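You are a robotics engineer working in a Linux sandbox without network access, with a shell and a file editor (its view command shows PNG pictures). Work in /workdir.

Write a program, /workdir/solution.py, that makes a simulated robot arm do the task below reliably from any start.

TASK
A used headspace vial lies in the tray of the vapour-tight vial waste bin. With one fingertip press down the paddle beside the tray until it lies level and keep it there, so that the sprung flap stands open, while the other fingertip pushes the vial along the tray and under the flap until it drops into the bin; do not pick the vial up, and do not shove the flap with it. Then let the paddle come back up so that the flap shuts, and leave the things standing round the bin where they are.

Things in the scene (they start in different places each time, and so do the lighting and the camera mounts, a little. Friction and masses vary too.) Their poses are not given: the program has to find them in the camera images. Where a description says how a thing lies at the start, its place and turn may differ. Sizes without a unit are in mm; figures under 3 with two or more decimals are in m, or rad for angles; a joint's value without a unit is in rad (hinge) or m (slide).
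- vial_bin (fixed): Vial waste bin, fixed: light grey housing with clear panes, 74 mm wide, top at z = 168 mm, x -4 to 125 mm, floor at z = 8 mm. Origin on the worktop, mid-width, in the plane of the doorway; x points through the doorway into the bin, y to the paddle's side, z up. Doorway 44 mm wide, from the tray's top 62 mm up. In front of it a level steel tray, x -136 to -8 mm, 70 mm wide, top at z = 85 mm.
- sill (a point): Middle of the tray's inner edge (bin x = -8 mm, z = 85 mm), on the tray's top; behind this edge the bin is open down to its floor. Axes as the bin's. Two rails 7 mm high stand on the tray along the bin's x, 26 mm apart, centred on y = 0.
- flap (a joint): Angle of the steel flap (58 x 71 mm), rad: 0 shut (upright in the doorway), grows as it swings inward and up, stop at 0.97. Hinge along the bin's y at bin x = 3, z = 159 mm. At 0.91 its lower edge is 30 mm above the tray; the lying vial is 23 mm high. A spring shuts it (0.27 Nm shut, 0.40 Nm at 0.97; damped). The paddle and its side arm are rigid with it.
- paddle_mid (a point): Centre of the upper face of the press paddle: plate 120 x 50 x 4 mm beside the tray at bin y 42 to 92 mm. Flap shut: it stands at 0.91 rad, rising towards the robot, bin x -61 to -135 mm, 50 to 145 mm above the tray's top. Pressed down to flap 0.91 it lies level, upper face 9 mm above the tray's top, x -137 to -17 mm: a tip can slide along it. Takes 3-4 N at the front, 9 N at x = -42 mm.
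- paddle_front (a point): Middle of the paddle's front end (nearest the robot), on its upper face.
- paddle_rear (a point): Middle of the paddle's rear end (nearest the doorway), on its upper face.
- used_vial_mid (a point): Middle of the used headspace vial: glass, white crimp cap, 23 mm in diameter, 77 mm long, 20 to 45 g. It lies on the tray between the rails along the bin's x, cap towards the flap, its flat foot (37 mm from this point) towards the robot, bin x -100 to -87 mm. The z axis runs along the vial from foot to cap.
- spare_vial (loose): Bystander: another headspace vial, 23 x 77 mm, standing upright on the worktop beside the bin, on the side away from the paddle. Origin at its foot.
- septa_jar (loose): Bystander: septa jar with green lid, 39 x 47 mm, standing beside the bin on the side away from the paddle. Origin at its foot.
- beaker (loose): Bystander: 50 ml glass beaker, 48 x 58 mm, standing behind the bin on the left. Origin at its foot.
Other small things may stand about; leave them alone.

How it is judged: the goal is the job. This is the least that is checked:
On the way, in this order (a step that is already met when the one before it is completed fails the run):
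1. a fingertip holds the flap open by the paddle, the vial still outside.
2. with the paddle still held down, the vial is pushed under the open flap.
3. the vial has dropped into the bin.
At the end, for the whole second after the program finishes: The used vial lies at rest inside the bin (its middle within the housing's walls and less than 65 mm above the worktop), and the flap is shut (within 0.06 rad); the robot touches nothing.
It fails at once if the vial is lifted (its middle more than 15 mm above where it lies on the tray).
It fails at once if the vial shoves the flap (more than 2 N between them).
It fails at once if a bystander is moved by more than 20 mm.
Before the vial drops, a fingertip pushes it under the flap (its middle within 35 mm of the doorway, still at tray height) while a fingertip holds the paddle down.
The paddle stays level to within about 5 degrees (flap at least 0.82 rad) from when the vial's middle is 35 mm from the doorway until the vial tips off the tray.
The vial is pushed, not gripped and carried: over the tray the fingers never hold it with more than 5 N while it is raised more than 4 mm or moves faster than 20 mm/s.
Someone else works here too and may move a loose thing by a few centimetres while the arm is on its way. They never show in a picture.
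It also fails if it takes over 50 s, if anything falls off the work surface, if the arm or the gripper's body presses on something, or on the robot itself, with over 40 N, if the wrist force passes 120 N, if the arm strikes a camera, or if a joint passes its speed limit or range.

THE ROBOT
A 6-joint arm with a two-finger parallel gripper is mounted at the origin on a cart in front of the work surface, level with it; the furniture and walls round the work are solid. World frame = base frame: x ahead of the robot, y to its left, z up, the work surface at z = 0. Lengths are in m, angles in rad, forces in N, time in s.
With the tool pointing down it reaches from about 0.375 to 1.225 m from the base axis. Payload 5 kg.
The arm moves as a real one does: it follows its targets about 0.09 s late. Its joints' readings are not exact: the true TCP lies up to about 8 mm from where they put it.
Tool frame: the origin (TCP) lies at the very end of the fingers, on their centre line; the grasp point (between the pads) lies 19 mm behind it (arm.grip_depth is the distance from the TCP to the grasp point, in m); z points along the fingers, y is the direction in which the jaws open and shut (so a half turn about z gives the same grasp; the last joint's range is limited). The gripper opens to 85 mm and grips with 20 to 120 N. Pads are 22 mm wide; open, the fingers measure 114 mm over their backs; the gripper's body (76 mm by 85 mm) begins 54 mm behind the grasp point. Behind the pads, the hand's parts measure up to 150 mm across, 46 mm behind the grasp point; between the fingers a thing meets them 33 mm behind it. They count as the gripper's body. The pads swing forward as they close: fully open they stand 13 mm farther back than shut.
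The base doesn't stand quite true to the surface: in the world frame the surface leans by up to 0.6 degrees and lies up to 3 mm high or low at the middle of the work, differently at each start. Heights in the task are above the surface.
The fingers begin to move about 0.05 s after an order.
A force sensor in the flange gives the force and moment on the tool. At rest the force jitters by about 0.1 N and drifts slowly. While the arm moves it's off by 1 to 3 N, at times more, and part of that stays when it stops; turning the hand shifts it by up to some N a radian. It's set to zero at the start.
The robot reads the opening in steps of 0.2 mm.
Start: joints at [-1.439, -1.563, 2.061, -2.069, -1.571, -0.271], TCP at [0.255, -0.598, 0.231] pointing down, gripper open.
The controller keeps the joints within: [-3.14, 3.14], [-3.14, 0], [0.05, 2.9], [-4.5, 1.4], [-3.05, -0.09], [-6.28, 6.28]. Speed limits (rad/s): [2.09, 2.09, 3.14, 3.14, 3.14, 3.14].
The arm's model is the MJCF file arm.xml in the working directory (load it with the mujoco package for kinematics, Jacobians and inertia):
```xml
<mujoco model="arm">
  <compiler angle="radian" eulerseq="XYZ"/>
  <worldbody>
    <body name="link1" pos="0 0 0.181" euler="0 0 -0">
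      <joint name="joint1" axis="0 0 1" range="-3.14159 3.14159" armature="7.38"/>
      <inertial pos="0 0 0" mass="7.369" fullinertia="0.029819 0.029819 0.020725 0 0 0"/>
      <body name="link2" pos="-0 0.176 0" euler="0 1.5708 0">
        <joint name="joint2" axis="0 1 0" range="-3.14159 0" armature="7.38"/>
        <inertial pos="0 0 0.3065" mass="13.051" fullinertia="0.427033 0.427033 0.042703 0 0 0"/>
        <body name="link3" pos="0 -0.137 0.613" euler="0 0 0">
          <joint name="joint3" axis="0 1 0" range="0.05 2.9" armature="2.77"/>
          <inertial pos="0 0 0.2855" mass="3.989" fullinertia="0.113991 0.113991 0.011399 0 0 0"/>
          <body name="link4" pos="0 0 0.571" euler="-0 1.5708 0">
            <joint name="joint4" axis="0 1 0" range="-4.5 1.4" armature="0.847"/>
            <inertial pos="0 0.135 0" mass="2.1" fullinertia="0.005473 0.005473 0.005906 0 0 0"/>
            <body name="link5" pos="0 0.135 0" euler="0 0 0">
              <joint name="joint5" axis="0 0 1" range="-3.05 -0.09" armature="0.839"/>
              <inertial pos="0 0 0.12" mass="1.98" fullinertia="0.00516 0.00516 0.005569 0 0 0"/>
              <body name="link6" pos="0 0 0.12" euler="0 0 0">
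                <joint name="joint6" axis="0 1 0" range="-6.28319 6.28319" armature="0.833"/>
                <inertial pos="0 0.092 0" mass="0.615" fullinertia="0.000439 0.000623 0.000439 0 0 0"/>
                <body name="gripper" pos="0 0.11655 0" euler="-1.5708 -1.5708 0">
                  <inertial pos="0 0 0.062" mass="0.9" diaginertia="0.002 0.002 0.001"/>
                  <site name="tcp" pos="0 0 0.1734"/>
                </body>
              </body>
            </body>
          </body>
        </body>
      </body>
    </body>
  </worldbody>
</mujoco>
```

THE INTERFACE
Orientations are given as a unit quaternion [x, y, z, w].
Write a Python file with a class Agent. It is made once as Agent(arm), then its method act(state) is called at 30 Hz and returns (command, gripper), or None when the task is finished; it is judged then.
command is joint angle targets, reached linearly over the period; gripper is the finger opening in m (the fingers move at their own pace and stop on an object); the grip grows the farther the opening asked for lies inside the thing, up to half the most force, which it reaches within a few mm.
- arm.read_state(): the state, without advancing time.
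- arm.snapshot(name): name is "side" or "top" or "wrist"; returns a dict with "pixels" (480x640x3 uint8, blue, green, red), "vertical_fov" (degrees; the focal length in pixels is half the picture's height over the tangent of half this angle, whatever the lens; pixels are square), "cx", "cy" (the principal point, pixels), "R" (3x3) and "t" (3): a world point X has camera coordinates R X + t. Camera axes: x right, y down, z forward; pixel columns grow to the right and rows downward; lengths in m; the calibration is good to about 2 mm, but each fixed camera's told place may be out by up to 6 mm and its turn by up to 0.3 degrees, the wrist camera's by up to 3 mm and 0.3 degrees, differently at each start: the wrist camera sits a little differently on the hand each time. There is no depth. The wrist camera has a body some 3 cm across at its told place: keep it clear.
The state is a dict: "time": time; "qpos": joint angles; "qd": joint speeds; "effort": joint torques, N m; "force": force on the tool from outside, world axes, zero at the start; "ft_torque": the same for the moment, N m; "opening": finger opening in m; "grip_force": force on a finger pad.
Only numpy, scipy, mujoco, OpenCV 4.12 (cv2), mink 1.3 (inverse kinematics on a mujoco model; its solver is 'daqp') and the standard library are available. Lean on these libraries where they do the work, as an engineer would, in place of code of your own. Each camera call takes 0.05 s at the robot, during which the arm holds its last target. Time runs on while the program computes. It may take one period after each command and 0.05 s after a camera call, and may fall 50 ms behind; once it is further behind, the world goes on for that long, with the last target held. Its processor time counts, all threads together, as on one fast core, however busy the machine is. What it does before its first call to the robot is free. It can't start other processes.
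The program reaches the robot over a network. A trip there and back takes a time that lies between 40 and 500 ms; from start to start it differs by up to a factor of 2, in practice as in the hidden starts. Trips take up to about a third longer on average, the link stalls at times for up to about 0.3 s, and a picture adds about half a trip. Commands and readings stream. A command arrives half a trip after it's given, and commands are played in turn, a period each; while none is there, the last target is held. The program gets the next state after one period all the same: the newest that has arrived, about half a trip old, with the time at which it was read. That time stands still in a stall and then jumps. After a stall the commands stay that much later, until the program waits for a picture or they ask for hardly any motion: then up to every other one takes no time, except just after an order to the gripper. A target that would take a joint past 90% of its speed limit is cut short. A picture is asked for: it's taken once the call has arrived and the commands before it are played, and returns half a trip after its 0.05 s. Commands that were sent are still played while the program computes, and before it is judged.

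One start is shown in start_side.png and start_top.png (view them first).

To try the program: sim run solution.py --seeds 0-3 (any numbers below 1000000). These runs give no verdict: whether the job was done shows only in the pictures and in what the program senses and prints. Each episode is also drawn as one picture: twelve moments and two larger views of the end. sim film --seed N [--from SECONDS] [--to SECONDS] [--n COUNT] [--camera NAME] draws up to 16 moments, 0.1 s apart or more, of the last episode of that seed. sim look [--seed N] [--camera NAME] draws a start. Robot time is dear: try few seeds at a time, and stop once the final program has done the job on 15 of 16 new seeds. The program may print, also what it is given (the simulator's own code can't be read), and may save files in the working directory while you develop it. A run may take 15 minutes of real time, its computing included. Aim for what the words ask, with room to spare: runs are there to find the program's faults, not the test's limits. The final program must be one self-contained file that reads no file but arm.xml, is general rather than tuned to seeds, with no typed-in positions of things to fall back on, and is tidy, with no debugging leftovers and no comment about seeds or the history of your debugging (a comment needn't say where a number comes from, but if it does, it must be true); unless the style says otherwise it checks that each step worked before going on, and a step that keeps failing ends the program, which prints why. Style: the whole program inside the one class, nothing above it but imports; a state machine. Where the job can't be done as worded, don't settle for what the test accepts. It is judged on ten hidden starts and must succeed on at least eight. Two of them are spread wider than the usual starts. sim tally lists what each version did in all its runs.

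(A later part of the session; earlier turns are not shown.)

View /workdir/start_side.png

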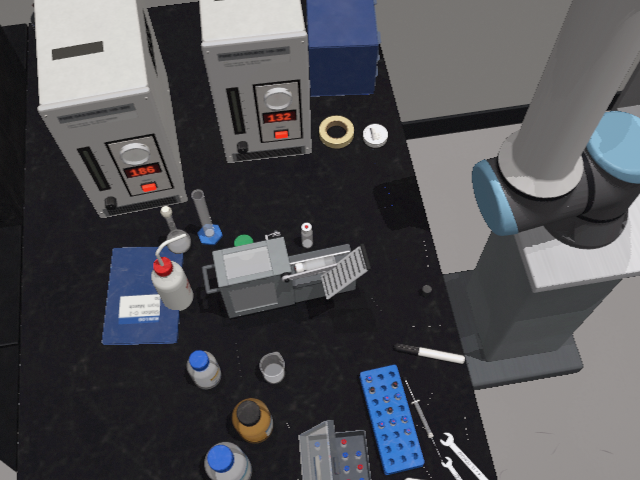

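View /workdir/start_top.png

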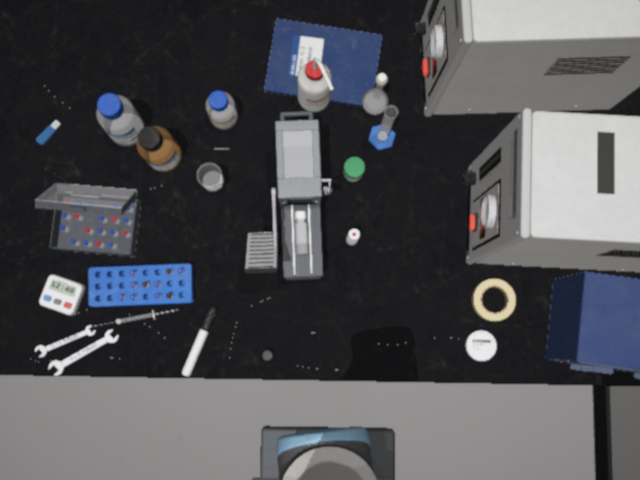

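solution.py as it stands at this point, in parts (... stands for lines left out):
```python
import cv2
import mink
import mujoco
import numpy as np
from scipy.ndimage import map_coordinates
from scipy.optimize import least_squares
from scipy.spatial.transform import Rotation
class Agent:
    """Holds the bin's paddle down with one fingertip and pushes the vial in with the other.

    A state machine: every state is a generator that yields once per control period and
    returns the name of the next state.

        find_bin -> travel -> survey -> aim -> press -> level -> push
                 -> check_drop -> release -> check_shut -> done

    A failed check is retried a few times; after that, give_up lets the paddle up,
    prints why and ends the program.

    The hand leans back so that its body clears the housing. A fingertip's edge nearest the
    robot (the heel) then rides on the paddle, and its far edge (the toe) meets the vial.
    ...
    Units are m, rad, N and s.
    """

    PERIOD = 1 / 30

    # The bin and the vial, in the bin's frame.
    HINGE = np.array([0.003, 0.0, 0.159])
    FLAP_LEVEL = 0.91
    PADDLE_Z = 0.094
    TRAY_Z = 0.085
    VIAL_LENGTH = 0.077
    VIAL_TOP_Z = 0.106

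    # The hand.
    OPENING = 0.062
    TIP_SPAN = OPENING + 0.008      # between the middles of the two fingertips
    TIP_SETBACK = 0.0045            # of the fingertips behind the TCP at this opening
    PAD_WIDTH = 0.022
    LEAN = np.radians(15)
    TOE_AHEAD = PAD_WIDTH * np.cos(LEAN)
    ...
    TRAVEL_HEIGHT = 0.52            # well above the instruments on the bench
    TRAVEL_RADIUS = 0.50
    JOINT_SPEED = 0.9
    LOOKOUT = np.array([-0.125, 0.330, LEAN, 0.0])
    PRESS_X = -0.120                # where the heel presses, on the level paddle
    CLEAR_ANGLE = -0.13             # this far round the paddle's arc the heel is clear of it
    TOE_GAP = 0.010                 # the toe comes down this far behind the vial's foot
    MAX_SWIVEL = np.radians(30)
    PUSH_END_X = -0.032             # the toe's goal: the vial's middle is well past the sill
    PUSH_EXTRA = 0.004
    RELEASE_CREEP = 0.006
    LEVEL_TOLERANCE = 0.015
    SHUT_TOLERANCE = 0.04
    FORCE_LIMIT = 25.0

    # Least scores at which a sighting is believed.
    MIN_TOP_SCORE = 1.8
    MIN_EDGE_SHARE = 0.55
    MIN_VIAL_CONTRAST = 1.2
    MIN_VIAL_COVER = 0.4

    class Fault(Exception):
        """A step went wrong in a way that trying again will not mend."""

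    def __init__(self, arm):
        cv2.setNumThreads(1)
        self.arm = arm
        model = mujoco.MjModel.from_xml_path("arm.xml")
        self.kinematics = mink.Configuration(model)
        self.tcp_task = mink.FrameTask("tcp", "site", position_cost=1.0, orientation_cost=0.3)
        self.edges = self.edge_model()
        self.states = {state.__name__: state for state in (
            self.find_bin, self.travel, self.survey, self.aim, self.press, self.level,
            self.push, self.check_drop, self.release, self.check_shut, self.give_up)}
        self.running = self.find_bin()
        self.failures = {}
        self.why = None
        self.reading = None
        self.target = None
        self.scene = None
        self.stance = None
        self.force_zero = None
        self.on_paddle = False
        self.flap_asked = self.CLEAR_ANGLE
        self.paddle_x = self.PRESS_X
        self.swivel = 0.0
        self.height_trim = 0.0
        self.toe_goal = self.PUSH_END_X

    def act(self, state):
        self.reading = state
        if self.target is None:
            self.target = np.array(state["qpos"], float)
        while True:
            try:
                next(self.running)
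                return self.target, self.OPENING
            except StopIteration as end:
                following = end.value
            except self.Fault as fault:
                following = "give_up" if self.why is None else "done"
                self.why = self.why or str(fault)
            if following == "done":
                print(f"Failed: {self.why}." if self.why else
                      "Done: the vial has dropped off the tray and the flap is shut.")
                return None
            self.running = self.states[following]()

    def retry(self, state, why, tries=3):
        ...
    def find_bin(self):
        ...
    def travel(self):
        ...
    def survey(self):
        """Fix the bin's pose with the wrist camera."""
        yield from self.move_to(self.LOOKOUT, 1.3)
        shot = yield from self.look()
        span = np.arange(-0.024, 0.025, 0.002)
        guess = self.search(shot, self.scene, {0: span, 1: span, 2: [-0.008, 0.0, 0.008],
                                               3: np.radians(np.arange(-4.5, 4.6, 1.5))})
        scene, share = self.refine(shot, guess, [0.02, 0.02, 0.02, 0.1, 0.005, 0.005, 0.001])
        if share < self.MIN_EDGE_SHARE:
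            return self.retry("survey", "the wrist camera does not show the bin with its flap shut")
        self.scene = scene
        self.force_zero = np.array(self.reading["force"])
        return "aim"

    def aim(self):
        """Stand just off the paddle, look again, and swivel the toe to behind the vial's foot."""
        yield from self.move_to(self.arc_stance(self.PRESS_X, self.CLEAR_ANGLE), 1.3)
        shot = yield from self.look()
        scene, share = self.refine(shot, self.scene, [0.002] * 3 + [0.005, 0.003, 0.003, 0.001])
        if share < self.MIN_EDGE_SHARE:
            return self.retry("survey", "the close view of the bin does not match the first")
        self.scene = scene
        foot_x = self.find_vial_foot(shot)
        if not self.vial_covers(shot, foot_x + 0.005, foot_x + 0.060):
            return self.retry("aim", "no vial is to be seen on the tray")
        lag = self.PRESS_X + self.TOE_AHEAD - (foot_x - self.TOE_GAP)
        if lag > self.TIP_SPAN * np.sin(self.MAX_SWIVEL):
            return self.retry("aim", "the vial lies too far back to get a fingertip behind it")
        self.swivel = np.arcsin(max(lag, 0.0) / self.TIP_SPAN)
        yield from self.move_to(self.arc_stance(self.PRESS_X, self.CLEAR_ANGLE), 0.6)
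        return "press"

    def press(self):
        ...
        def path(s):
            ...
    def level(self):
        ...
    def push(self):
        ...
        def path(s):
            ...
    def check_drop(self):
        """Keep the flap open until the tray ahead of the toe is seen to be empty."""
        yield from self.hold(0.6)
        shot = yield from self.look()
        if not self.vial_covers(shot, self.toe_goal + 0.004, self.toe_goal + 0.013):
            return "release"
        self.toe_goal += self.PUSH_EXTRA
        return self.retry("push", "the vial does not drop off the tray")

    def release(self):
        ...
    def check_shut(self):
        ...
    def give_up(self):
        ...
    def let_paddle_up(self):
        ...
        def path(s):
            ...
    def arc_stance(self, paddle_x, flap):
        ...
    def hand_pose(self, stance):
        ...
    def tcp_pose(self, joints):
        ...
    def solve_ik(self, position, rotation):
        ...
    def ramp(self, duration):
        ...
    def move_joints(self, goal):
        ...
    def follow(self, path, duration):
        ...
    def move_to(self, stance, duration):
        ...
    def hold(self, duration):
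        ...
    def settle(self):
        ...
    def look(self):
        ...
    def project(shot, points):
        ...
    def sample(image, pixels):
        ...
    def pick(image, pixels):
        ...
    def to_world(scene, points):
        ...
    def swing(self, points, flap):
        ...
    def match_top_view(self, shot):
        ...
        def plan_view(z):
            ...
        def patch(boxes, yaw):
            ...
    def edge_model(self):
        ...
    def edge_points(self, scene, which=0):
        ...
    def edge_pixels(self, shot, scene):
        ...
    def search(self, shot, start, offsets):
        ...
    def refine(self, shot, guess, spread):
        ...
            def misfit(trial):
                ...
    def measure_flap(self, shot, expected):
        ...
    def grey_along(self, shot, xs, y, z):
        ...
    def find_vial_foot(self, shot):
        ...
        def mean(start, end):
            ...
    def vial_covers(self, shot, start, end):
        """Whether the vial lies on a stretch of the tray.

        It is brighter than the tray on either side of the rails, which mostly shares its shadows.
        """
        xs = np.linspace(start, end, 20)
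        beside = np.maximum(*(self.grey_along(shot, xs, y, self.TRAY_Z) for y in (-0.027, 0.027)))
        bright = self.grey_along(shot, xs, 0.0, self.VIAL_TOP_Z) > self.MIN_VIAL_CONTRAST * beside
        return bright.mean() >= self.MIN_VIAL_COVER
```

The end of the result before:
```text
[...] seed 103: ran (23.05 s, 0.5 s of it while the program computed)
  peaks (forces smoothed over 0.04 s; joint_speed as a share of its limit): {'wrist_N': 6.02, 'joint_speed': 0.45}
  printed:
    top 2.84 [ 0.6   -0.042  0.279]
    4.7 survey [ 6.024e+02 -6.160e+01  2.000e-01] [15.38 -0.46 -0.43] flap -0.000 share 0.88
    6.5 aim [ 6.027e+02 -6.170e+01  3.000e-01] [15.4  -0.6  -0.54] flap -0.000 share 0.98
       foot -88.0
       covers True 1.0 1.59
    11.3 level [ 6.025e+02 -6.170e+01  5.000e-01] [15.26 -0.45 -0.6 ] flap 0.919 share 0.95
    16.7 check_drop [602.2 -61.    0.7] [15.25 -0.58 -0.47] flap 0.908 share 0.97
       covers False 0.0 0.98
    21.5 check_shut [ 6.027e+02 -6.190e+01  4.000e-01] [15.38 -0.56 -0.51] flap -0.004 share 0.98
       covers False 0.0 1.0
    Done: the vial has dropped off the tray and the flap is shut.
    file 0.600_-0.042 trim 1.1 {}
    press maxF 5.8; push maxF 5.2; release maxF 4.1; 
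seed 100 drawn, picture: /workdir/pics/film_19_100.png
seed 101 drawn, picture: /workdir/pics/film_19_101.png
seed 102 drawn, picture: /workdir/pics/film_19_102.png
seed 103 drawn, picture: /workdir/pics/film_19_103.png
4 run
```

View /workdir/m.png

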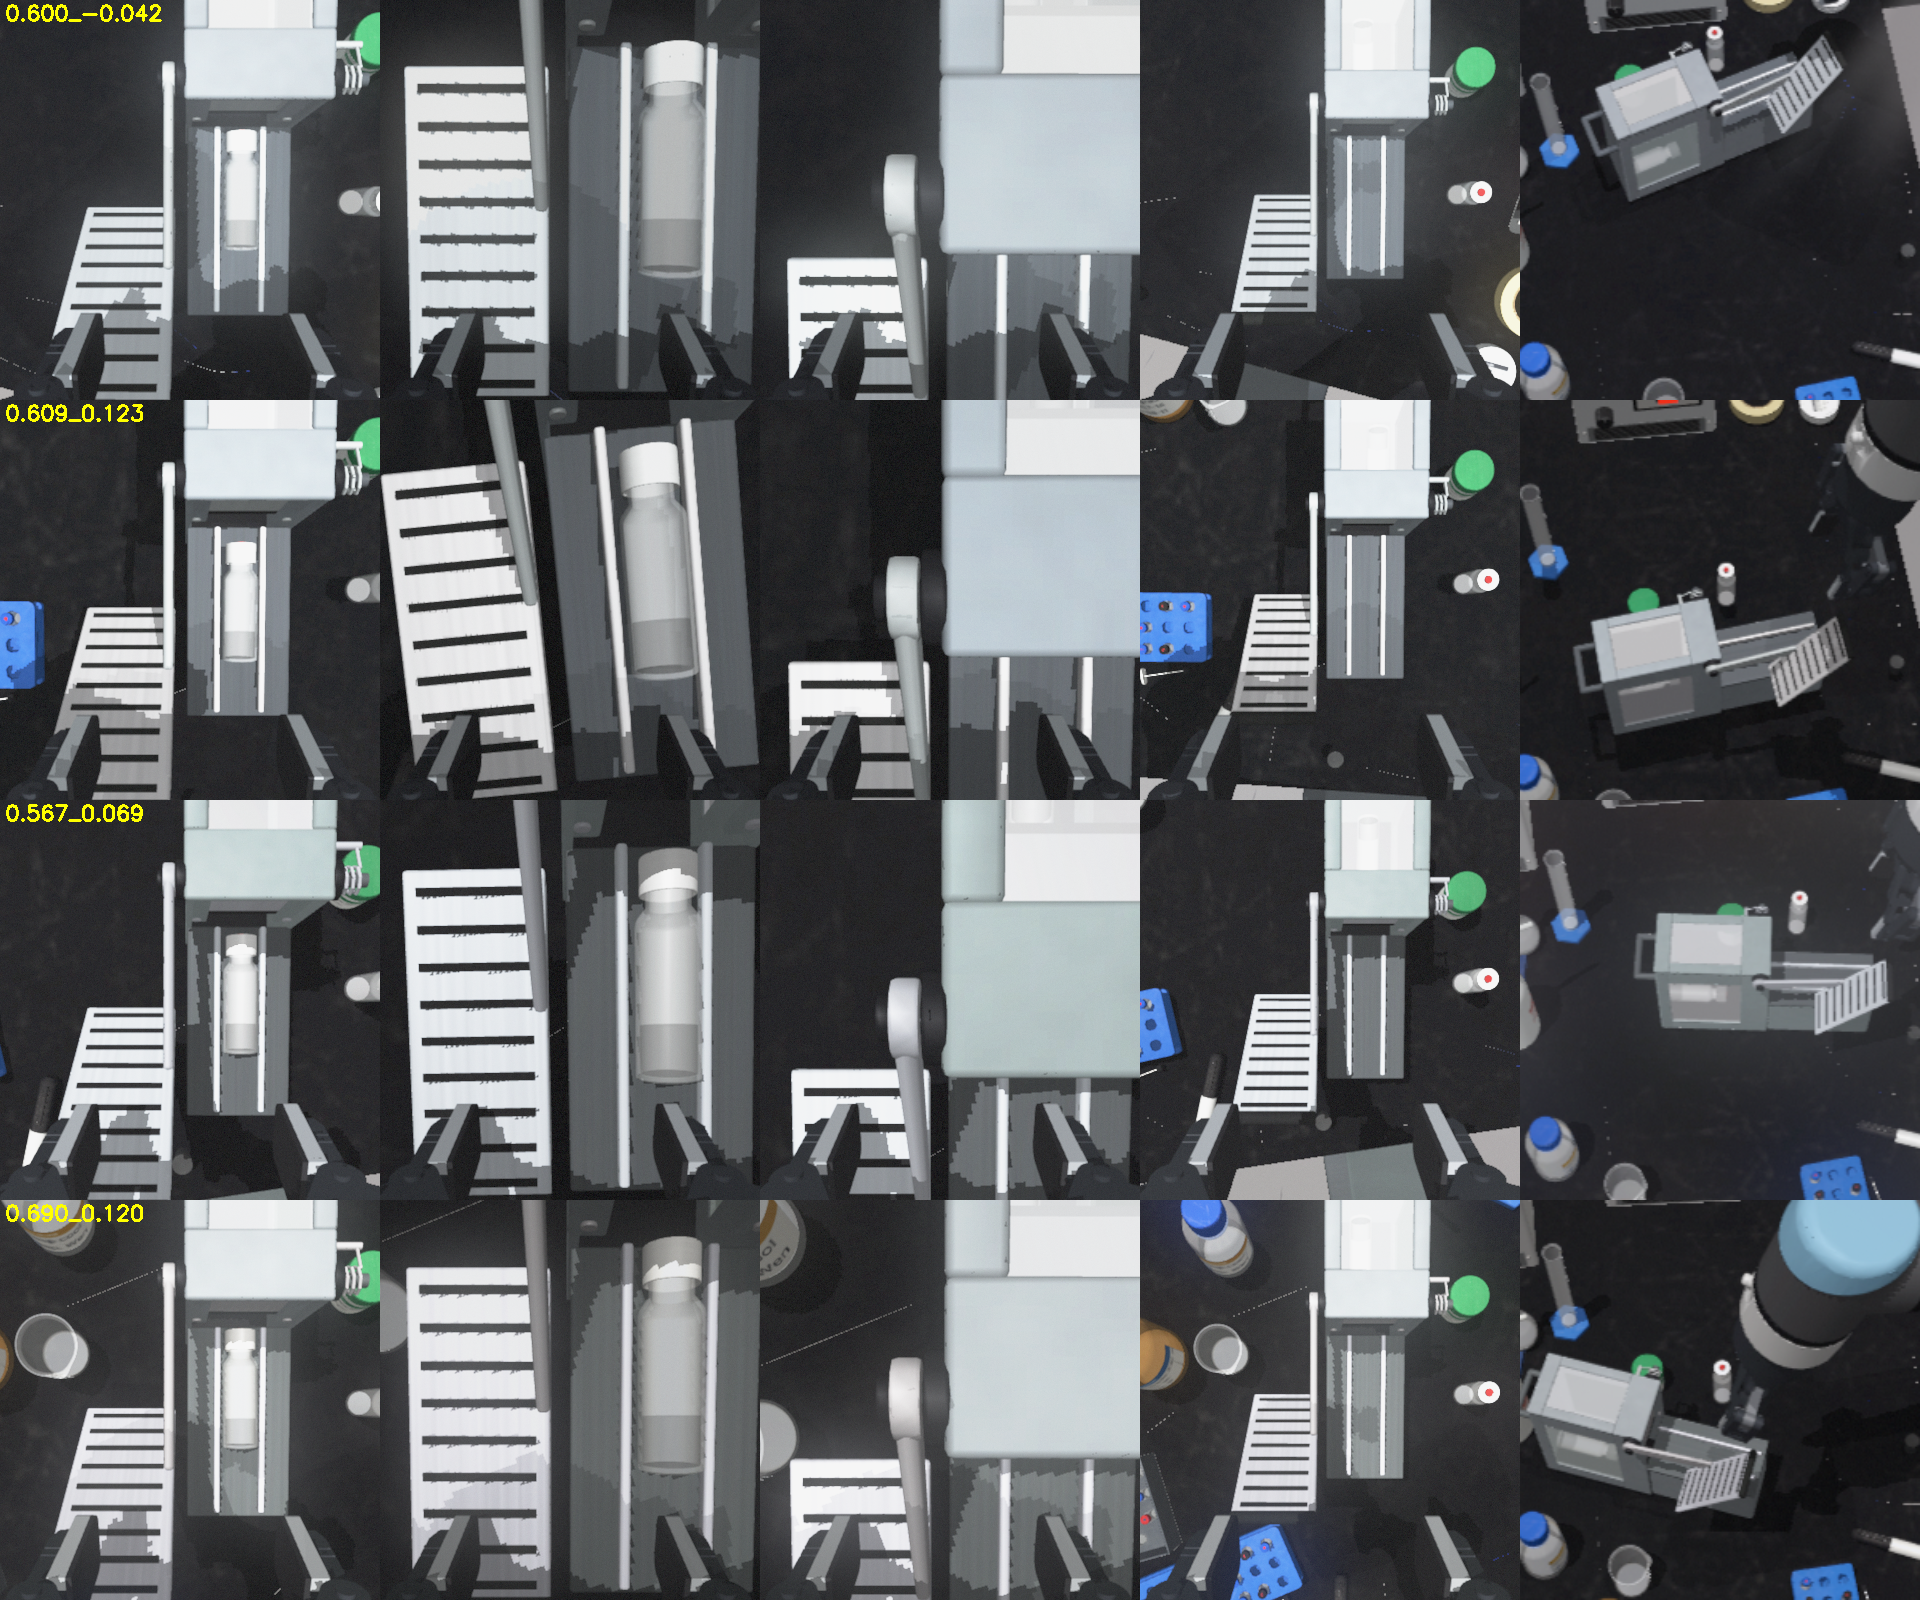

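```bash
cd /workdir; python - <<'E'
s=open('solution.py').read()
def rep(a,b):
    global s
    assert s.count(a)==1,a
    s=s.replace(a,b)
rep("np.arange(-0.024, 0.025, 0.002)","np.arange(-0.036, 0.037, 0.002)")
rep('''        if share < self.MIN_EDGE_SHARE:
            return self.retry("survey", "the wrist''','''        if share < self.MIN_EDGE_SHARE:
            self.scene = guess
            return self.retry("survey", "the wrist''')
rep('''        beside = np.maximum(*(self.grey_along(shot, xs, y, self.TRAY_Z) for y in (-0.027, 0.027)))
''','''        eye = Rotation.from_euler("ZYX", self.scene[3:6]).inv().apply(
            -np.transpose(shot["R"]) @ shot["t"] - self.scene[:3])
        behind = eye[0] + (xs - eye[0]) * (eye[2] - self.TRAY_Z) / (eye[2] - self.VIAL_TOP_Z)
        beside = np.maximum(*(self.grey_along(shot, behind, y, self.TRAY_Z) for y in (-0.027, 0.027)))
''')
rep("MIN_VIAL_COVER = 0.4","MIN_VIAL_COVER = 0.5")
rep("    FLAP_LEVEL = 0.91\n","    FLAP_LEVEL = 0.91\n    FLAP_LEAST = 0.82\n")
rep('''        """Keep the flap open until the tray ahead of the toe is seen to be empty."""
        yield from self.hold(0.6)
        shot = yield from self.look()
''','''        """See that the paddle is still level and that the tray ahead of the toe is empty."""
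        yield from self.hold(0.6)
        shot = yield from self.look()
        scene, seen = self.measure_flap(shot, self.FLAP_LEVEL)
        if not seen or scene[6] < self.FLAP_LEAST:
            return self.retry("check_drop", "the paddle is not seen level after the push")
        self.flap_held = scene[6]
''')
rep("        self.paddle_x = self.PRESS_X\n        self.swivel = 0.0\n","        self.flap_held = None\n        self.paddle_x = self.PRESS_X\n        self.swivel = 0.0\n")
rep('''"Done: the vial has dropped off the tray and the flap is shut.")''','''f"Done: flap held at {self.flap_held:.2f} rad, vial off the tray, flap shut.")''')
open('solution.py','w').write(s)
E
python - <<'E'
import pickle,glob,sys,time; sys.path.insert(0,'.')
from solution import *
a=Agent(None)
for f in sorted(glob.glob('data/r_*')):
    D=pickle.load(open(f,'rb')); o=[]
    for n,shot,sc,st,q in D['S']:
        a.scene=sc; out=[]
        for th in(.2,.5,.9):
            a.MIN_VIAL_COVER=th
            if n in('aim','level'): ft=a.find_vial_foot(shot); out.append(a.vial_covers(shot,ft+.005,ft+.06) if n=='aim' else a.vial_covers(shot,ft+.004,ft+.013))
            if n=='check_drop': x=st[0]+a.TOE_AHEAD; out.append(a.vial_covers(shot,x+.004,x+.013))
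            if n=='check_shut': out.append(a.vial_covers(shot,-.09,-.02))
        if out:o.append((n,int(sum(out))))
    print(f,o)
E
cat solution.py
```

```text
data/r_0.486_0.123.pkl [('aim', 3), ('level', 3), ('check_drop', 0), ('check_shut', 0)]
data/r_0.510_0.036.pkl [('aim', 3), ('level', 3), ('check_drop', 0), ('check_shut', 0)]
data/r_0.546_0.162.pkl [('aim', 3), ('level', 3), ('check_drop', 0), ('check_shut', 0)]
data/r_0.567_0.069.pkl [('aim', 3), ('level', 3), ('check_drop', 0), ('check_drop', 0), ('check_shut', 0)]
data/r_0.585_-0.072.pkl [('aim', 3), ('level', 3), ('check_drop', 0), ('check_shut', 0)]
data/r_0.588_0.045.pkl [('aim', 3), ('level', 3), ('check_drop', 0), ('check_shut', 0)]
data/r_0.600_-0.042.pkl [('aim', 3), ('level', 3), ('check_drop', 0), ('check_shut', 0)]
data/r_0.609_0.123.pkl [('aim', 3), ('level', 3), ('check_drop', 0), ('check_shut', 0)]
data/r_0.657_-0.024.pkl [('aim', 3), ('level', 2), ('level', 2), ('check_drop', 0), ('check_shut', 0)]
data/r_0.660_0.171.pkl [('aim', 3), ('level', 3), ('level', 3), ('check_drop', 0), ('check_shut', 0)]
data/r_0.690_0.120.pkl [('aim', 3), ('level', 3), ('check_drop', 0), ('check_shut', 0)]
data/r_0.693_0.111.pkl [('aim', 3), ('level', 3), ('check_drop', 0), ('check_shut', 0)]
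import cv2
import mink
import mujoco
import numpy as np
from scipy.ndimage import map_coordinates
from scipy.optimize import least_squares
from scipy.spatial.transform import Rotation


class Agent:
    """Holds the bin's paddle down with one fingertip and pushes the vial in with the other.

    A state machine: every state is a generator that yields once per control period and
    returns the name of the next state.

        find_bin -> travel -> survey -> aim -> press -> level -> push
                 -> check_drop -> release -> check_shut -> done

    A failed check is retried a few times; after that, give_up lets the paddle up,
    prints why and ends the program.

    The hand leans back so that its body clears the housing. A fingertip's edge nearest the
    robot (the heel) then rides on the paddle, and its far edge (the toe) meets the vial.
    A "stance" is (x, z, lean, swivel): the paddle finger's heel in the bin's frame, and the
    hand's turns about the bin's y and z. The pushing toe always stays on the tray's centre line.
    A "scene" is (x, y, z, yaw, pitch, roll, flap): the bin's world pose and the flap's angle.
    Units are m, rad, N and s.
    """

    PERIOD = 1 / 30

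    # The bin and the vial, in the bin's frame.
    HINGE = np.array([0.003, 0.0, 0.159])
    FLAP_LEVEL = 0.91
    FLAP_LEAST = 0.82
    PADDLE_Z = 0.094
    TRAY_Z = 0.085
    VIAL_LENGTH = 0.077
    VIAL_TOP_Z = 0.106

    # The hand.
    OPENING = 0.062
    TIP_SPAN = OPENING + 0.008      # between the middles of the two fingertips
    TIP_SETBACK = 0.0045            # of the fingertips behind the TCP at this opening
    PAD_WIDTH = 0.022
    LEAN = np.radians(15)
    TOE_AHEAD = PAD_WIDTH * np.cos(LEAN)

    # The plan.
    TRAVEL_HEIGHT = 0.52            # well above the instruments on the bench
    TRAVEL_RADIUS = 0.50
    JOINT_SPEED = 0.9
    LOOKOUT = np.array([-0.125, 0.330, LEAN, 0.0])
    PRESS_X = -0.120                # where the heel presses, on the level paddle
    CLEAR_ANGLE = -0.13             # this far round the paddle's arc the heel is clear of it
    TOE_GAP = 0.010                 # the toe comes down this far behind the vial's foot
    MAX_SWIVEL = np.radians(30)
    PUSH_END_X = -0.032             # the toe's goal: the vial's middle is well past the sill
    PUSH_EXTRA = 0.004
    RELEASE_CREEP = 0.006
    LEVEL_TOLERANCE = 0.015
    SHUT_TOLERANCE = 0.04
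    FORCE_LIMIT = 25.0

    # Least scores at which a sighting is believed.
    MIN_TOP_SCORE = 1.8
    MIN_EDGE_SHARE = 0.55
    MIN_VIAL_CONTRAST = 1.2
    MIN_VIAL_COVER = 0.5

    class Fault(Exception):
        """A step went wrong in a way that trying again will not mend."""

    def __init__(self, arm):
        cv2.setNumThreads(1)
        self.arm = arm
        model = mujoco.MjModel.from_xml_path("arm.xml")
        self.kinematics = mink.Configuration(model)
        self.tcp_task = mink.FrameTask("tcp", "site", position_cost=1.0, orientation_cost=0.3)
        self.edges = self.edge_model()
        self.states = {state.__name__: state for state in (
            self.find_bin, self.travel, self.survey, self.aim, self.press, self.level,
            self.push, self.check_drop, self.release, self.check_shut, self.give_up)}
        self.running = self.find_bin()
        self.failures = {}
        self.why = None
        self.reading = None
        self.target = None
        self.scene = None
        self.stance = None
        self.force_zero = None
        self.on_paddle = False
        self.flap_asked = self.CLEAR_ANGLE
        self.flap_held = None
        self.paddle_x = self.PRESS_X
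        self.swivel = 0.0
        self.height_trim = 0.0
        self.toe_goal = self.PUSH_END_X

    def act(self, state):
        self.reading = state
        if self.target is None:
            self.target = np.array(state["qpos"], float)
        while True:
            try:
                next(self.running)
                return self.target, self.OPENING
            except StopIteration as end:
                following = end.value
            except self.Fault as fault:
                following = "give_up" if self.why is None else "done"
                self.why = self.why or str(fault)
            if following == "done":
                print(f"Failed: {self.why}." if self.why else
                      f"Done: flap held at {self.flap_held:.2f} rad, vial off the tray, flap shut.")
                return None
            self.running = self.states[following]()

    def retry(self, state, why, tries=3):
        """The state in which to try again; a Fault once the same thing has failed too often."""
        self.failures[why] = self.failures.get(why, 0) + 1
        if self.failures[why] >= tries:
            raise self.Fault(why)
        return state

    # ------------------------------------------------------------------ states

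    def find_bin(self):
        """Rough place of the bin, from the top camera."""
        score, self.scene = self.match_top_view(self.arm.snapshot("top"))
        if score < self.MIN_TOP_SCORE:
            yield from self.hold(0.5)
            return self.retry("find_bin", "the top camera does not show the bin")
        return "travel"

    def travel(self):
        """Rise, then swing round to high above the tray."""
        position, rotation = self.tcp_pose(self.target)
        position[:2] *= self.TRAVEL_RADIUS / np.linalg.norm(position[:2])
        position[2] = self.TRAVEL_HEIGHT
        yield from self.move_joints(self.solve_ik(position, rotation))
        self.stance = self.LOOKOUT.copy()
        self.stance[1] = self.TRAVEL_HEIGHT
        yield from self.move_joints(self.solve_ik(*self.hand_pose(self.stance)))
        return "survey"

    def survey(self):
        """Fix the bin's pose with the wrist camera."""
        yield from self.move_to(self.LOOKOUT, 1.3)
        shot = yield from self.look()
        span = np.arange(-0.036, 0.037, 0.002)
        guess = self.search(shot, self.scene, {0: span, 1: span, 2: [-0.008, 0.0, 0.008],
                                               3: np.radians(np.arange(-4.5, 4.6, 1.5))})
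        scene, share = self.refine(shot, guess, [0.02, 0.02, 0.02, 0.1, 0.005, 0.005, 0.001])
        if share < self.MIN_EDGE_SHARE:
            self.scene = guess
            return self.retry("survey", "the wrist camera does not show the bin with its flap shut")
        self.scene = scene
        self.force_zero = np.array(self.reading["force"])
        return "aim"

    def aim(self):
        """Stand just off the paddle, look again, and swivel the toe to behind the vial's foot."""
        yield from self.move_to(self.arc_stance(self.PRESS_X, self.CLEAR_ANGLE), 1.3)
        shot = yield from self.look()
        scene, share = self.refine(shot, self.scene, [0.002] * 3 + [0.005, 0.003, 0.003, 0.001])
        if share < self.MIN_EDGE_SHARE:
            return self.retry("survey", "the close view of the bin does not match the first")
        self.scene = scene
        foot_x = self.find_vial_foot(shot)
        if not self.vial_covers(shot, foot_x + 0.005, foot_x + 0.060):
            return self.retry("aim", "no vial is to be seen on the tray")
        lag = self.PRESS_X + self.TOE_AHEAD - (foot_x - self.TOE_GAP)
        if lag > self.TIP_SPAN * np.sin(self.MAX_SWIVEL):
            return self.retry("aim", "the vial lies too far back to get a fingertip behind it")
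        self.swivel = np.arcsin(max(lag, 0.0) / self.TIP_SPAN)
        yield from self.move_to(self.arc_stance(self.PRESS_X, self.CLEAR_ANGLE), 0.6)
        return "press"

    def press(self):
        """Take the paddle down along its own arc, so that the heel need not slide on it."""
        self.on_paddle = True

        def path(s):
            self.flap_asked = self.CLEAR_ANGLE + s * (self.FLAP_LEVEL - self.CLEAR_ANGLE)
            return self.arc_stance(self.PRESS_X, self.flap_asked)

        yield from self.follow(path, 4.0)
        return "level"

    def level(self):
        """Measure the flap's angle and trim the hand's height until the paddle lies level."""
        shot = yield from self.look()
        scene, seen = self.measure_flap(shot, self.FLAP_LEVEL)
        if not seen:
            return self.retry("level", "the paddle is not to be seen pressed down")
        error = scene[6] - self.FLAP_LEVEL
        self.height_trim += error * (self.HINGE[0] - self.paddle_x)
        yield from self.move_to(self.arc_stance(self.paddle_x, self.FLAP_LEVEL), 0.6)
        if abs(error) > self.LEVEL_TOLERANCE:
            return self.retry("level", "the paddle does not come level")
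        return "push"

    def push(self):
        """Slide the heel along the level paddle while the toe drives the vial over the sill."""
        start, end, swivel = self.paddle_x, self.toe_goal - self.TOE_AHEAD, self.swivel

        def path(s):
            self.paddle_x, self.swivel = start + s * (end - start), (1 - s) * swivel
            return self.arc_stance(self.paddle_x, self.FLAP_LEVEL)

        yield from self.follow(path, 0.6 + (end - start) / 0.02)
        return "check_drop"

    def check_drop(self):
        """See that the paddle is still level and that the tray ahead of the toe is empty."""
        yield from self.hold(0.6)
        shot = yield from self.look()
        scene, seen = self.measure_flap(shot, self.FLAP_LEVEL)
        if not seen or scene[6] < self.FLAP_LEAST:
            return self.retry("check_drop", "the paddle is not seen level after the push")
        self.flap_held = scene[6]
        if not self.vial_covers(shot, self.toe_goal + 0.004, self.toe_goal + 0.013):
            return "release"
        self.toe_goal += self.PUSH_EXTRA
        return self.retry("push", "the vial does not drop off the tray")

    def release(self):
        """Let the flap shut gently."""
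        yield from self.let_paddle_up()
        return "check_shut"

    def check_shut(self):
        """From the lookout, see that the flap is shut and the tray is empty."""
        shot = yield from self.look()
        scene, seen = self.measure_flap(shot, 0.0)
        if not seen or abs(scene[6]) > self.SHUT_TOLERANCE:
            yield from self.hold(0.5)
            return self.retry("check_shut", "the flap has not shut")
        if self.vial_covers(shot, -0.090, -0.020):
            self.toe_goal = self.PUSH_END_X
            return self.retry("survey", "the vial is still on the tray", tries=2)
        return "done"

    def give_up(self):
        """Leave the flap shut and the hand clear before the program ends."""
        if self.on_paddle:
            yield from self.let_paddle_up()
        return "done"

    # ------------------------------------------------------------------ motion

    def let_paddle_up(self):
        """Ride the paddle up along its arc, then go back to the lookout.

        Near the hinge, dragging the heel towards the robot would wedge it by friction, so it
        creeps the other way. The hand stands upright meanwhile, out of the rising paddle's way.
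        """
        self.force_zero = None
        start = self.flap_asked

        def path(s):
            stance = self.arc_stance(self.paddle_x + s * self.RELEASE_CREEP,
                                     start + s * (1.5 * self.CLEAR_ANGLE - start))
            stance[2] *= 1 - s
            return stance

        yield from self.follow(path, 3.0)
        self.on_paddle, self.paddle_x, self.swivel = False, self.PRESS_X, 0.0
        yield from self.move_to(self.LOOKOUT, 1.5)

    def arc_stance(self, paddle_x, flap):
        """The stance that has the heel on a given spot of the paddle at a given flap angle."""
        x, _, z = self.swing(np.array([paddle_x, 0.0, self.PADDLE_Z]), flap)
        return np.array([x, z + self.height_trim, self.LEAN, self.swivel])

    def hand_pose(self, stance):
        """World position and rotation of the TCP for a stance."""
        x, z, lean, swivel = stance
        turn = Rotation.from_euler("ZYX", [-swivel, -lean, np.pi])
        heel = np.array([-self.PAD_WIDTH / 2, -self.TIP_SPAN / 2, -self.TIP_SETBACK])
        toe = heel + [self.PAD_WIDTH, self.TIP_SPAN, 0.0]
        position = np.array([x, turn.apply(heel - toe)[1], z]) - turn.apply(heel)
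        bin_turn = Rotation.from_euler("ZYX", self.scene[3:6])
        return self.scene[:3] + bin_turn.apply(position), (bin_turn * turn).as_matrix()

    def tcp_pose(self, joints):
        self.kinematics.update(joints)
        pose = self.kinematics.get_transform_frame_to_world("tcp", "site")
        return pose.translation().copy(), pose.rotation().as_matrix()

    def solve_ik(self, position, rotation):
        """Joint angles for a TCP pose, on the same branch as the present target."""
        self.kinematics.update(self.target)
        self.tcp_task.set_target(
            mink.SE3.from_rotation_and_translation(mink.SO3.from_matrix(rotation), position))
        for _ in range(100):
            if np.abs(self.tcp_task.compute_error(self.kinematics)).max() < 2e-5:
                return self.kinematics.q.copy()
            step = mink.solve_ik(self.kinematics, [self.tcp_task], 1.0, "daqp", damping=1e-8)
            self.kinematics.integrate_inplace(step, 0.2 / max(0.2, np.abs(step).max()))
        raise self.Fault("the bin is out of the arm's reach")

    def ramp(self, duration):
        """Progress from 0 to 1, a value per period, with a smooth start and stop."""
        count = int(np.ceil(duration / self.PERIOD))
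        return (1 - np.cos(np.pi * np.arange(1, count + 1) / count)) / 2

    def move_joints(self, goal):
        start = self.target
        for s in self.ramp(0.5 + np.abs(goal - start).max() / self.JOINT_SPEED):
            self.target = start + s * (goal - start)
            yield

    def follow(self, path, duration):
        """Run through the stances path(0) to path(1), watching the force once it is zeroed."""
        for s in self.ramp(duration):
            self.stance = path(s)
            self.target = self.solve_ik(*self.hand_pose(self.stance))
            yield
            if (self.force_zero is not None and
                    np.linalg.norm(self.reading["force"] - self.force_zero) > self.FORCE_LIMIT):
                raise self.Fault("the hand met more force than the paddle and the vial can give")

    def move_to(self, stance, duration):
        """Go straight to a stance, blending in any change in the bin's estimated pose."""
        start = self.stance
        offset = self.target - self.solve_ik(*self.hand_pose(start))
        motion = self.follow(lambda s: start + s * (stance - start), duration)
        for _, s in zip(motion, self.ramp(duration)):
            self.target = self.target + (1 - s) * offset
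            yield

    def hold(self, duration):
        for _ in self.ramp(duration):
            yield

    def settle(self):
        """Wait until the readings show the arm at rest on its target."""
        for _ in self.ramp(2.0):
            yield
            if (np.abs(self.reading["qpos"] - self.target).max() < 1e-3 and
                    np.abs(self.reading["qd"]).max() < 0.01):
                return
        raise self.Fault("the arm does not reach its target")

    # ------------------------------------------------------------------ vision

    def look(self):
        """A wrist picture taken at rest, with a grey copy and a mask of what the fingers leave clear."""
        yield from self.settle()
        shot = dict(self.arm.snapshot("wrist"))
        shot["grey"] = cv2.GaussianBlur(shot["pixels"].astype(np.float32).mean(axis=2), (0, 0), 0.8)
        position, rotation = self.tcp_pose(self.target)
        gap = [[self.PAD_WIDTH / 2, side * (self.OPENING / 2 - 0.005), -self.TIP_SETBACK]
               for side in (-1, 1)]
        (left, row), (right, _) = self.project(shot, position + gap @ rotation.T).astype(int)
        shot["clear"] = np.zeros(shot["grey"].shape, bool)
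        shot["clear"][4:row - 4, 4:-4] = True
        shot["clear"][4:-20, left:right] = True
        return shot

    @staticmethod
    def project(shot, points):
        camera = points @ np.transpose(shot["R"]) + shot["t"]
        focal = shot["pixels"].shape[0] / 2 / np.tan(np.radians(shot["vertical_fov"]) / 2)
        return camera[..., :2] / camera[..., 2:] * focal + [shot["cx"], shot["cy"]]

    @staticmethod
    def sample(image, pixels):
        return map_coordinates(image, [pixels[..., 1], pixels[..., 0]], order=1, mode="nearest")

    @staticmethod
    def pick(image, pixels):
        """Like sample, but the nearest pixel's value."""
        columns, rows = np.moveaxis(np.rint(pixels).astype(int), -1, 0)
        return image[rows.clip(0, image.shape[0] - 1), columns.clip(0, image.shape[1] - 1)]

    @staticmethod
    def to_world(scene, points):
        return points @ Rotation.from_euler("ZYX", scene[3:6]).as_matrix().T + scene[:3]

    def swing(self, points, flap):
        """Where points of the level paddle are, in the bin's frame, at a given flap angle."""
        turn = Rotation.from_rotvec([0.0, self.FLAP_LEVEL - flap, 0.0])
        return turn.apply(points - self.HINGE) + self.HINGE

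    def match_top_view(self, shot):
        """Best (score, scene) for housing, tray and paddle as bright patches on the dark bench."""
        # Per part, in mm: height, its box (x0, x1, y0, y1), dark boxes beside it; grey levels.
        parts = [(168, (-4, 125, -37, 37), [(35, 125, 42, 58), (35, 125, -58, -42)], 90),
                 (85, (-136, -20, -35, 35), [(-136, -30, -56, -40), (-156, -140, -35, 35)], 45),
                 (183, (-135, -61, 42, 92), [(-135, -61, 98, 114), (-52, -30, 60, 92)], 70)]
        cell = 3
        x, y = np.mgrid[300:1100:cell, -450:450:cell] / 1000
        grey = shot["pixels"].min(axis=2).astype(np.float32)

        def plan_view(z):
            return self.sample(grey, self.project(shot, np.dstack([x, y, np.full_like(x, z / 1000)])))

        bench = np.median(plan_view(0))
        views = [np.clip((plan_view(z) - bench) / contrast, 0, 1) for z, _, _, contrast in parts]
        u, v = np.mgrid[-58:59, -58:59] * cell

        def patch(boxes, yaw):
            a, b = u * np.cos(yaw) + v * np.sin(yaw), v * np.cos(yaw) - u * np.sin(yaw)
            inside = sum((a > x0) & (a < x1) & (b > y0) & (b < y1) for x0, x1, y0, y1 in boxes)
            return (inside / inside.sum()).astype(np.float32)

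        found = []
        for yaw in np.radians(np.arange(-60, 61, 4)):
            score = sum(cv2.filter2D(view, -1, patch([bright], yaw) - patch(dark, yaw))
                        for view, (_, bright, dark, _) in zip(views, parts))
            best = np.unravel_index(score.argmax(), score.shape)
            found.append((score[best], np.array([x[best], y[best], 0.0, yaw, 0.0, 0.0, 0.0])))
        return max(found, key=lambda item: item[0])

    def edge_model(self):
        """Points on the bin's straight edges, the paddle level.

        Returns each point with a neighbour along its edge and one on the edge's brighter side,
        and whether it swings with the flap.
        """
        # In mm: one end, the other end, direction of the brighter side, number of points.
        fixed = [((35, -37, 168), (70, -37, 168), (0, 1), 6),        # housing, side
                 ((-7, -30, 168), (-7, 30, 168), (1, 0), 12),        # housing, front
                 ((-135.5, -32, 85), (-135.5, 32, 85), (1, 0), 12)]  # tray, front
        for side in (-1, 1):
            fixed += [((-132, 35 * side, 85), (-20, 35 * side, 85), (0, -side), 16),      # tray
                      ((-130, 17 * side, 91.6), (-20, 17 * side, 91.6), (0, -side), 16)]  # rail
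        paddle = [((-130, 92.6, 94), (-20, 92.6, 94), (0, -1), 16),
                  ((-130, 42, 94), (-85, 42, 94), (0, 1), 6),
                  ((-16.5, 54, 94), (-16.5, 88, 94), (-1, 0), 8)]
        for stripe in -129.7 + 13.16 * np.arange(9):
            for side in (-1, 1):
                x = stripe + 1.55 * side
                paddle.append(((x, 56, 94.9), (x, 84, 94.9), (side, 0), 4))
        points, swings = [], []
        for moving, edges in ((False, fixed), (True, paddle)):
            for start, end, bright, count in edges:
                along = np.subtract(end, start) / np.linalg.norm(np.subtract(end, start))
                points += [(p, p + along, p + (*bright, 0)) for p in np.linspace(start, end, count)]
                swings += [moving] * count
        return np.transpose(points, (1, 0, 2)) / 1000, np.array(swings)

    def edge_points(self, scene, which=0):
        """The model's points in the world (which = 1, 2: their neighbours)."""
        points, swings = self.edges[0][which].copy(), self.edges[1]
        points[swings] = self.swing(points[swings], scene[6])
        return self.to_world(scene, points)

    def edge_pixels(self, shot, scene):
        """Each model point's pixel, its edge's normal towards the bright side, and if it is in view."""
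        pixels, along, bright = (self.project(shot, self.edge_points(scene, i)) for i in range(3))
        normals = (along - pixels)[:, ::-1] * [-1, 1]
        normals *= np.sign(np.sum(normals * (bright - pixels), axis=1, keepdims=True))
        normals /= np.linalg.norm(normals, axis=1, keepdims=True)
        return pixels, normals, self.pick(shot["clear"], pixels)

    def search(self, shot, start, offsets):
        """The scene on a grid (entry of the scene: offsets to try) that best meets the picture's edges."""
        smooth = cv2.GaussianBlur(np.log(shot["grey"] + 20), (0, 0), 1.8)
        gradient = np.dstack(np.gradient(smooth)[::-1])
        grid = [offsets.get(i, [0.0]) for i in range(7)]
        shifts = np.stack(np.meshgrid(*grid[:3]), axis=-1).reshape(-1, 1, 3)
        found = []
        for turn in np.stack(np.meshgrid(*grid[3:]), axis=-1).reshape(-1, 4):
            scene = start + np.r_[0, 0, 0, turn]
            _, normals, seen = self.edge_pixels(shot, scene)
            pixels = self.project(shot, self.edge_points(scene)[seen] + shifts)
            slope = np.sum(self.pick(gradient, pixels) * normals[seen], axis=-1)
            score = np.tanh(slope / 0.08).sum(axis=1) / max(seen.sum(), 1)
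            found.append((score.max(), scene + np.r_[shifts[score.argmax(), 0], 0, 0, 0, 0]))
        return max(found, key=lambda item: item[0])[1]

    def refine(self, shot, guess, spread):
        """Fit the scene to the picture's edges, within a spread about the guess.

        Returns it with the share of edge points matched, on the bin or the paddle, whichever is less.
        """
        scene = guess
        for reach in (8, 5, 3):
            pixels, normals, seen = self.edge_pixels(shot, scene)
            steps = np.arange(-reach, reach + 0.1, 0.25)
            lines = pixels[:, None] + normals[:, None] * steps[:, None]
            rise = self.sample(shot["grey"], lines + normals[:, None] / 2) \
                - self.sample(shot["grey"], lines - normals[:, None] / 2)
            peak = rise.argmax(axis=1)
            use = seen & (rise.max(axis=1) > 4) & (peak > 0) & (peak < len(steps) - 1)
            found = lines[np.arange(len(peak)), peak]

            def misfit(trial):
                return np.sum((found - self.project(shot, self.edge_points(trial))) * normals, axis=1)

            scene = least_squares(lambda trial: np.r_[misfit(trial)[use], (trial - guess) / spread],
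                                  scene, loss="soft_l1", f_scale=0.5, x_scale=spread, max_nfev=12).x
        matched = use & (np.abs(misfit(scene)) < 1.5)
        return scene, min(matched[part].sum() / max(seen[part].sum(), 20)
                          for part in (self.edges[1], ~self.edges[1]))

    def measure_flap(self, shot, expected):
        """The scene with the flap's angle measured, and whether the fit can be believed."""
        guess = self.search(shot, np.r_[self.scene[:6], expected], {6: np.arange(-0.12, 0.121, 0.01)})
        scene, share = self.refine(shot, guess, [0.002] * 3 + [0.005] * 3 + [0.1])
        return scene, share >= self.MIN_EDGE_SHARE

    def grey_along(self, shot, xs, y, z):
        """Grey levels on a narrow strip along the bin's x."""
        x, y = np.meshgrid(xs, y + np.linspace(-0.004, 0.004, 7))
        points = self.to_world(self.scene, np.dstack([x, y, np.full_like(x, z)]))
        return np.median(self.sample(shot["grey"], self.project(shot, points)), axis=0)

    def find_vial_foot(self, shot):
        """The x at which a bright thing of the vial's length begins, between the rails."""
        feet = np.arange(-0.119, -0.079, 0.0005)

        def mean(start, end):
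            return np.mean([self.grey_along(shot, feet + d, 0.0, self.VIAL_TOP_Z)
                            for d in np.linspace(start, end, 5)], axis=0)

        length = self.VIAL_LENGTH
        behind, foot, body = mean(-0.004, -0.0005), mean(0.0005, 0.004), mean(0.020, 0.055)
        cap, ahead = mean(length - 0.008, length - 0.003), mean(length + 0.001, length + 0.004)
        return feet[np.argmax((foot - behind) + (cap - ahead) + (body - behind) / 4)]

    def vial_covers(self, shot, start, end):
        """Whether the vial lies on a stretch of the tray.

        It is brighter than the tray on either side of the rails, which mostly shares its shadows.
        """
        xs = np.linspace(start, end, 20)
        eye = Rotation.from_euler("ZYX", self.scene[3:6]).inv().apply(
            -np.transpose(shot["R"]) @ shot["t"] - self.scene[:3])
        behind = eye[0] + (xs - eye[0]) * (eye[2] - self.TRAY_Z) / (eye[2] - self.VIAL_TOP_Z)
        beside = np.maximum(*(self.grey_along(shot, behind, y, self.TRAY_Z) for y in (-0.027, 0.027)))
        bright = self.grey_along(shot, xs, 0.0, self.VIAL_TOP_Z) > self.MIN_VIAL_CONTRAST * beside
        return bright.mean() >= self.MIN_VIAL_COVER
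```

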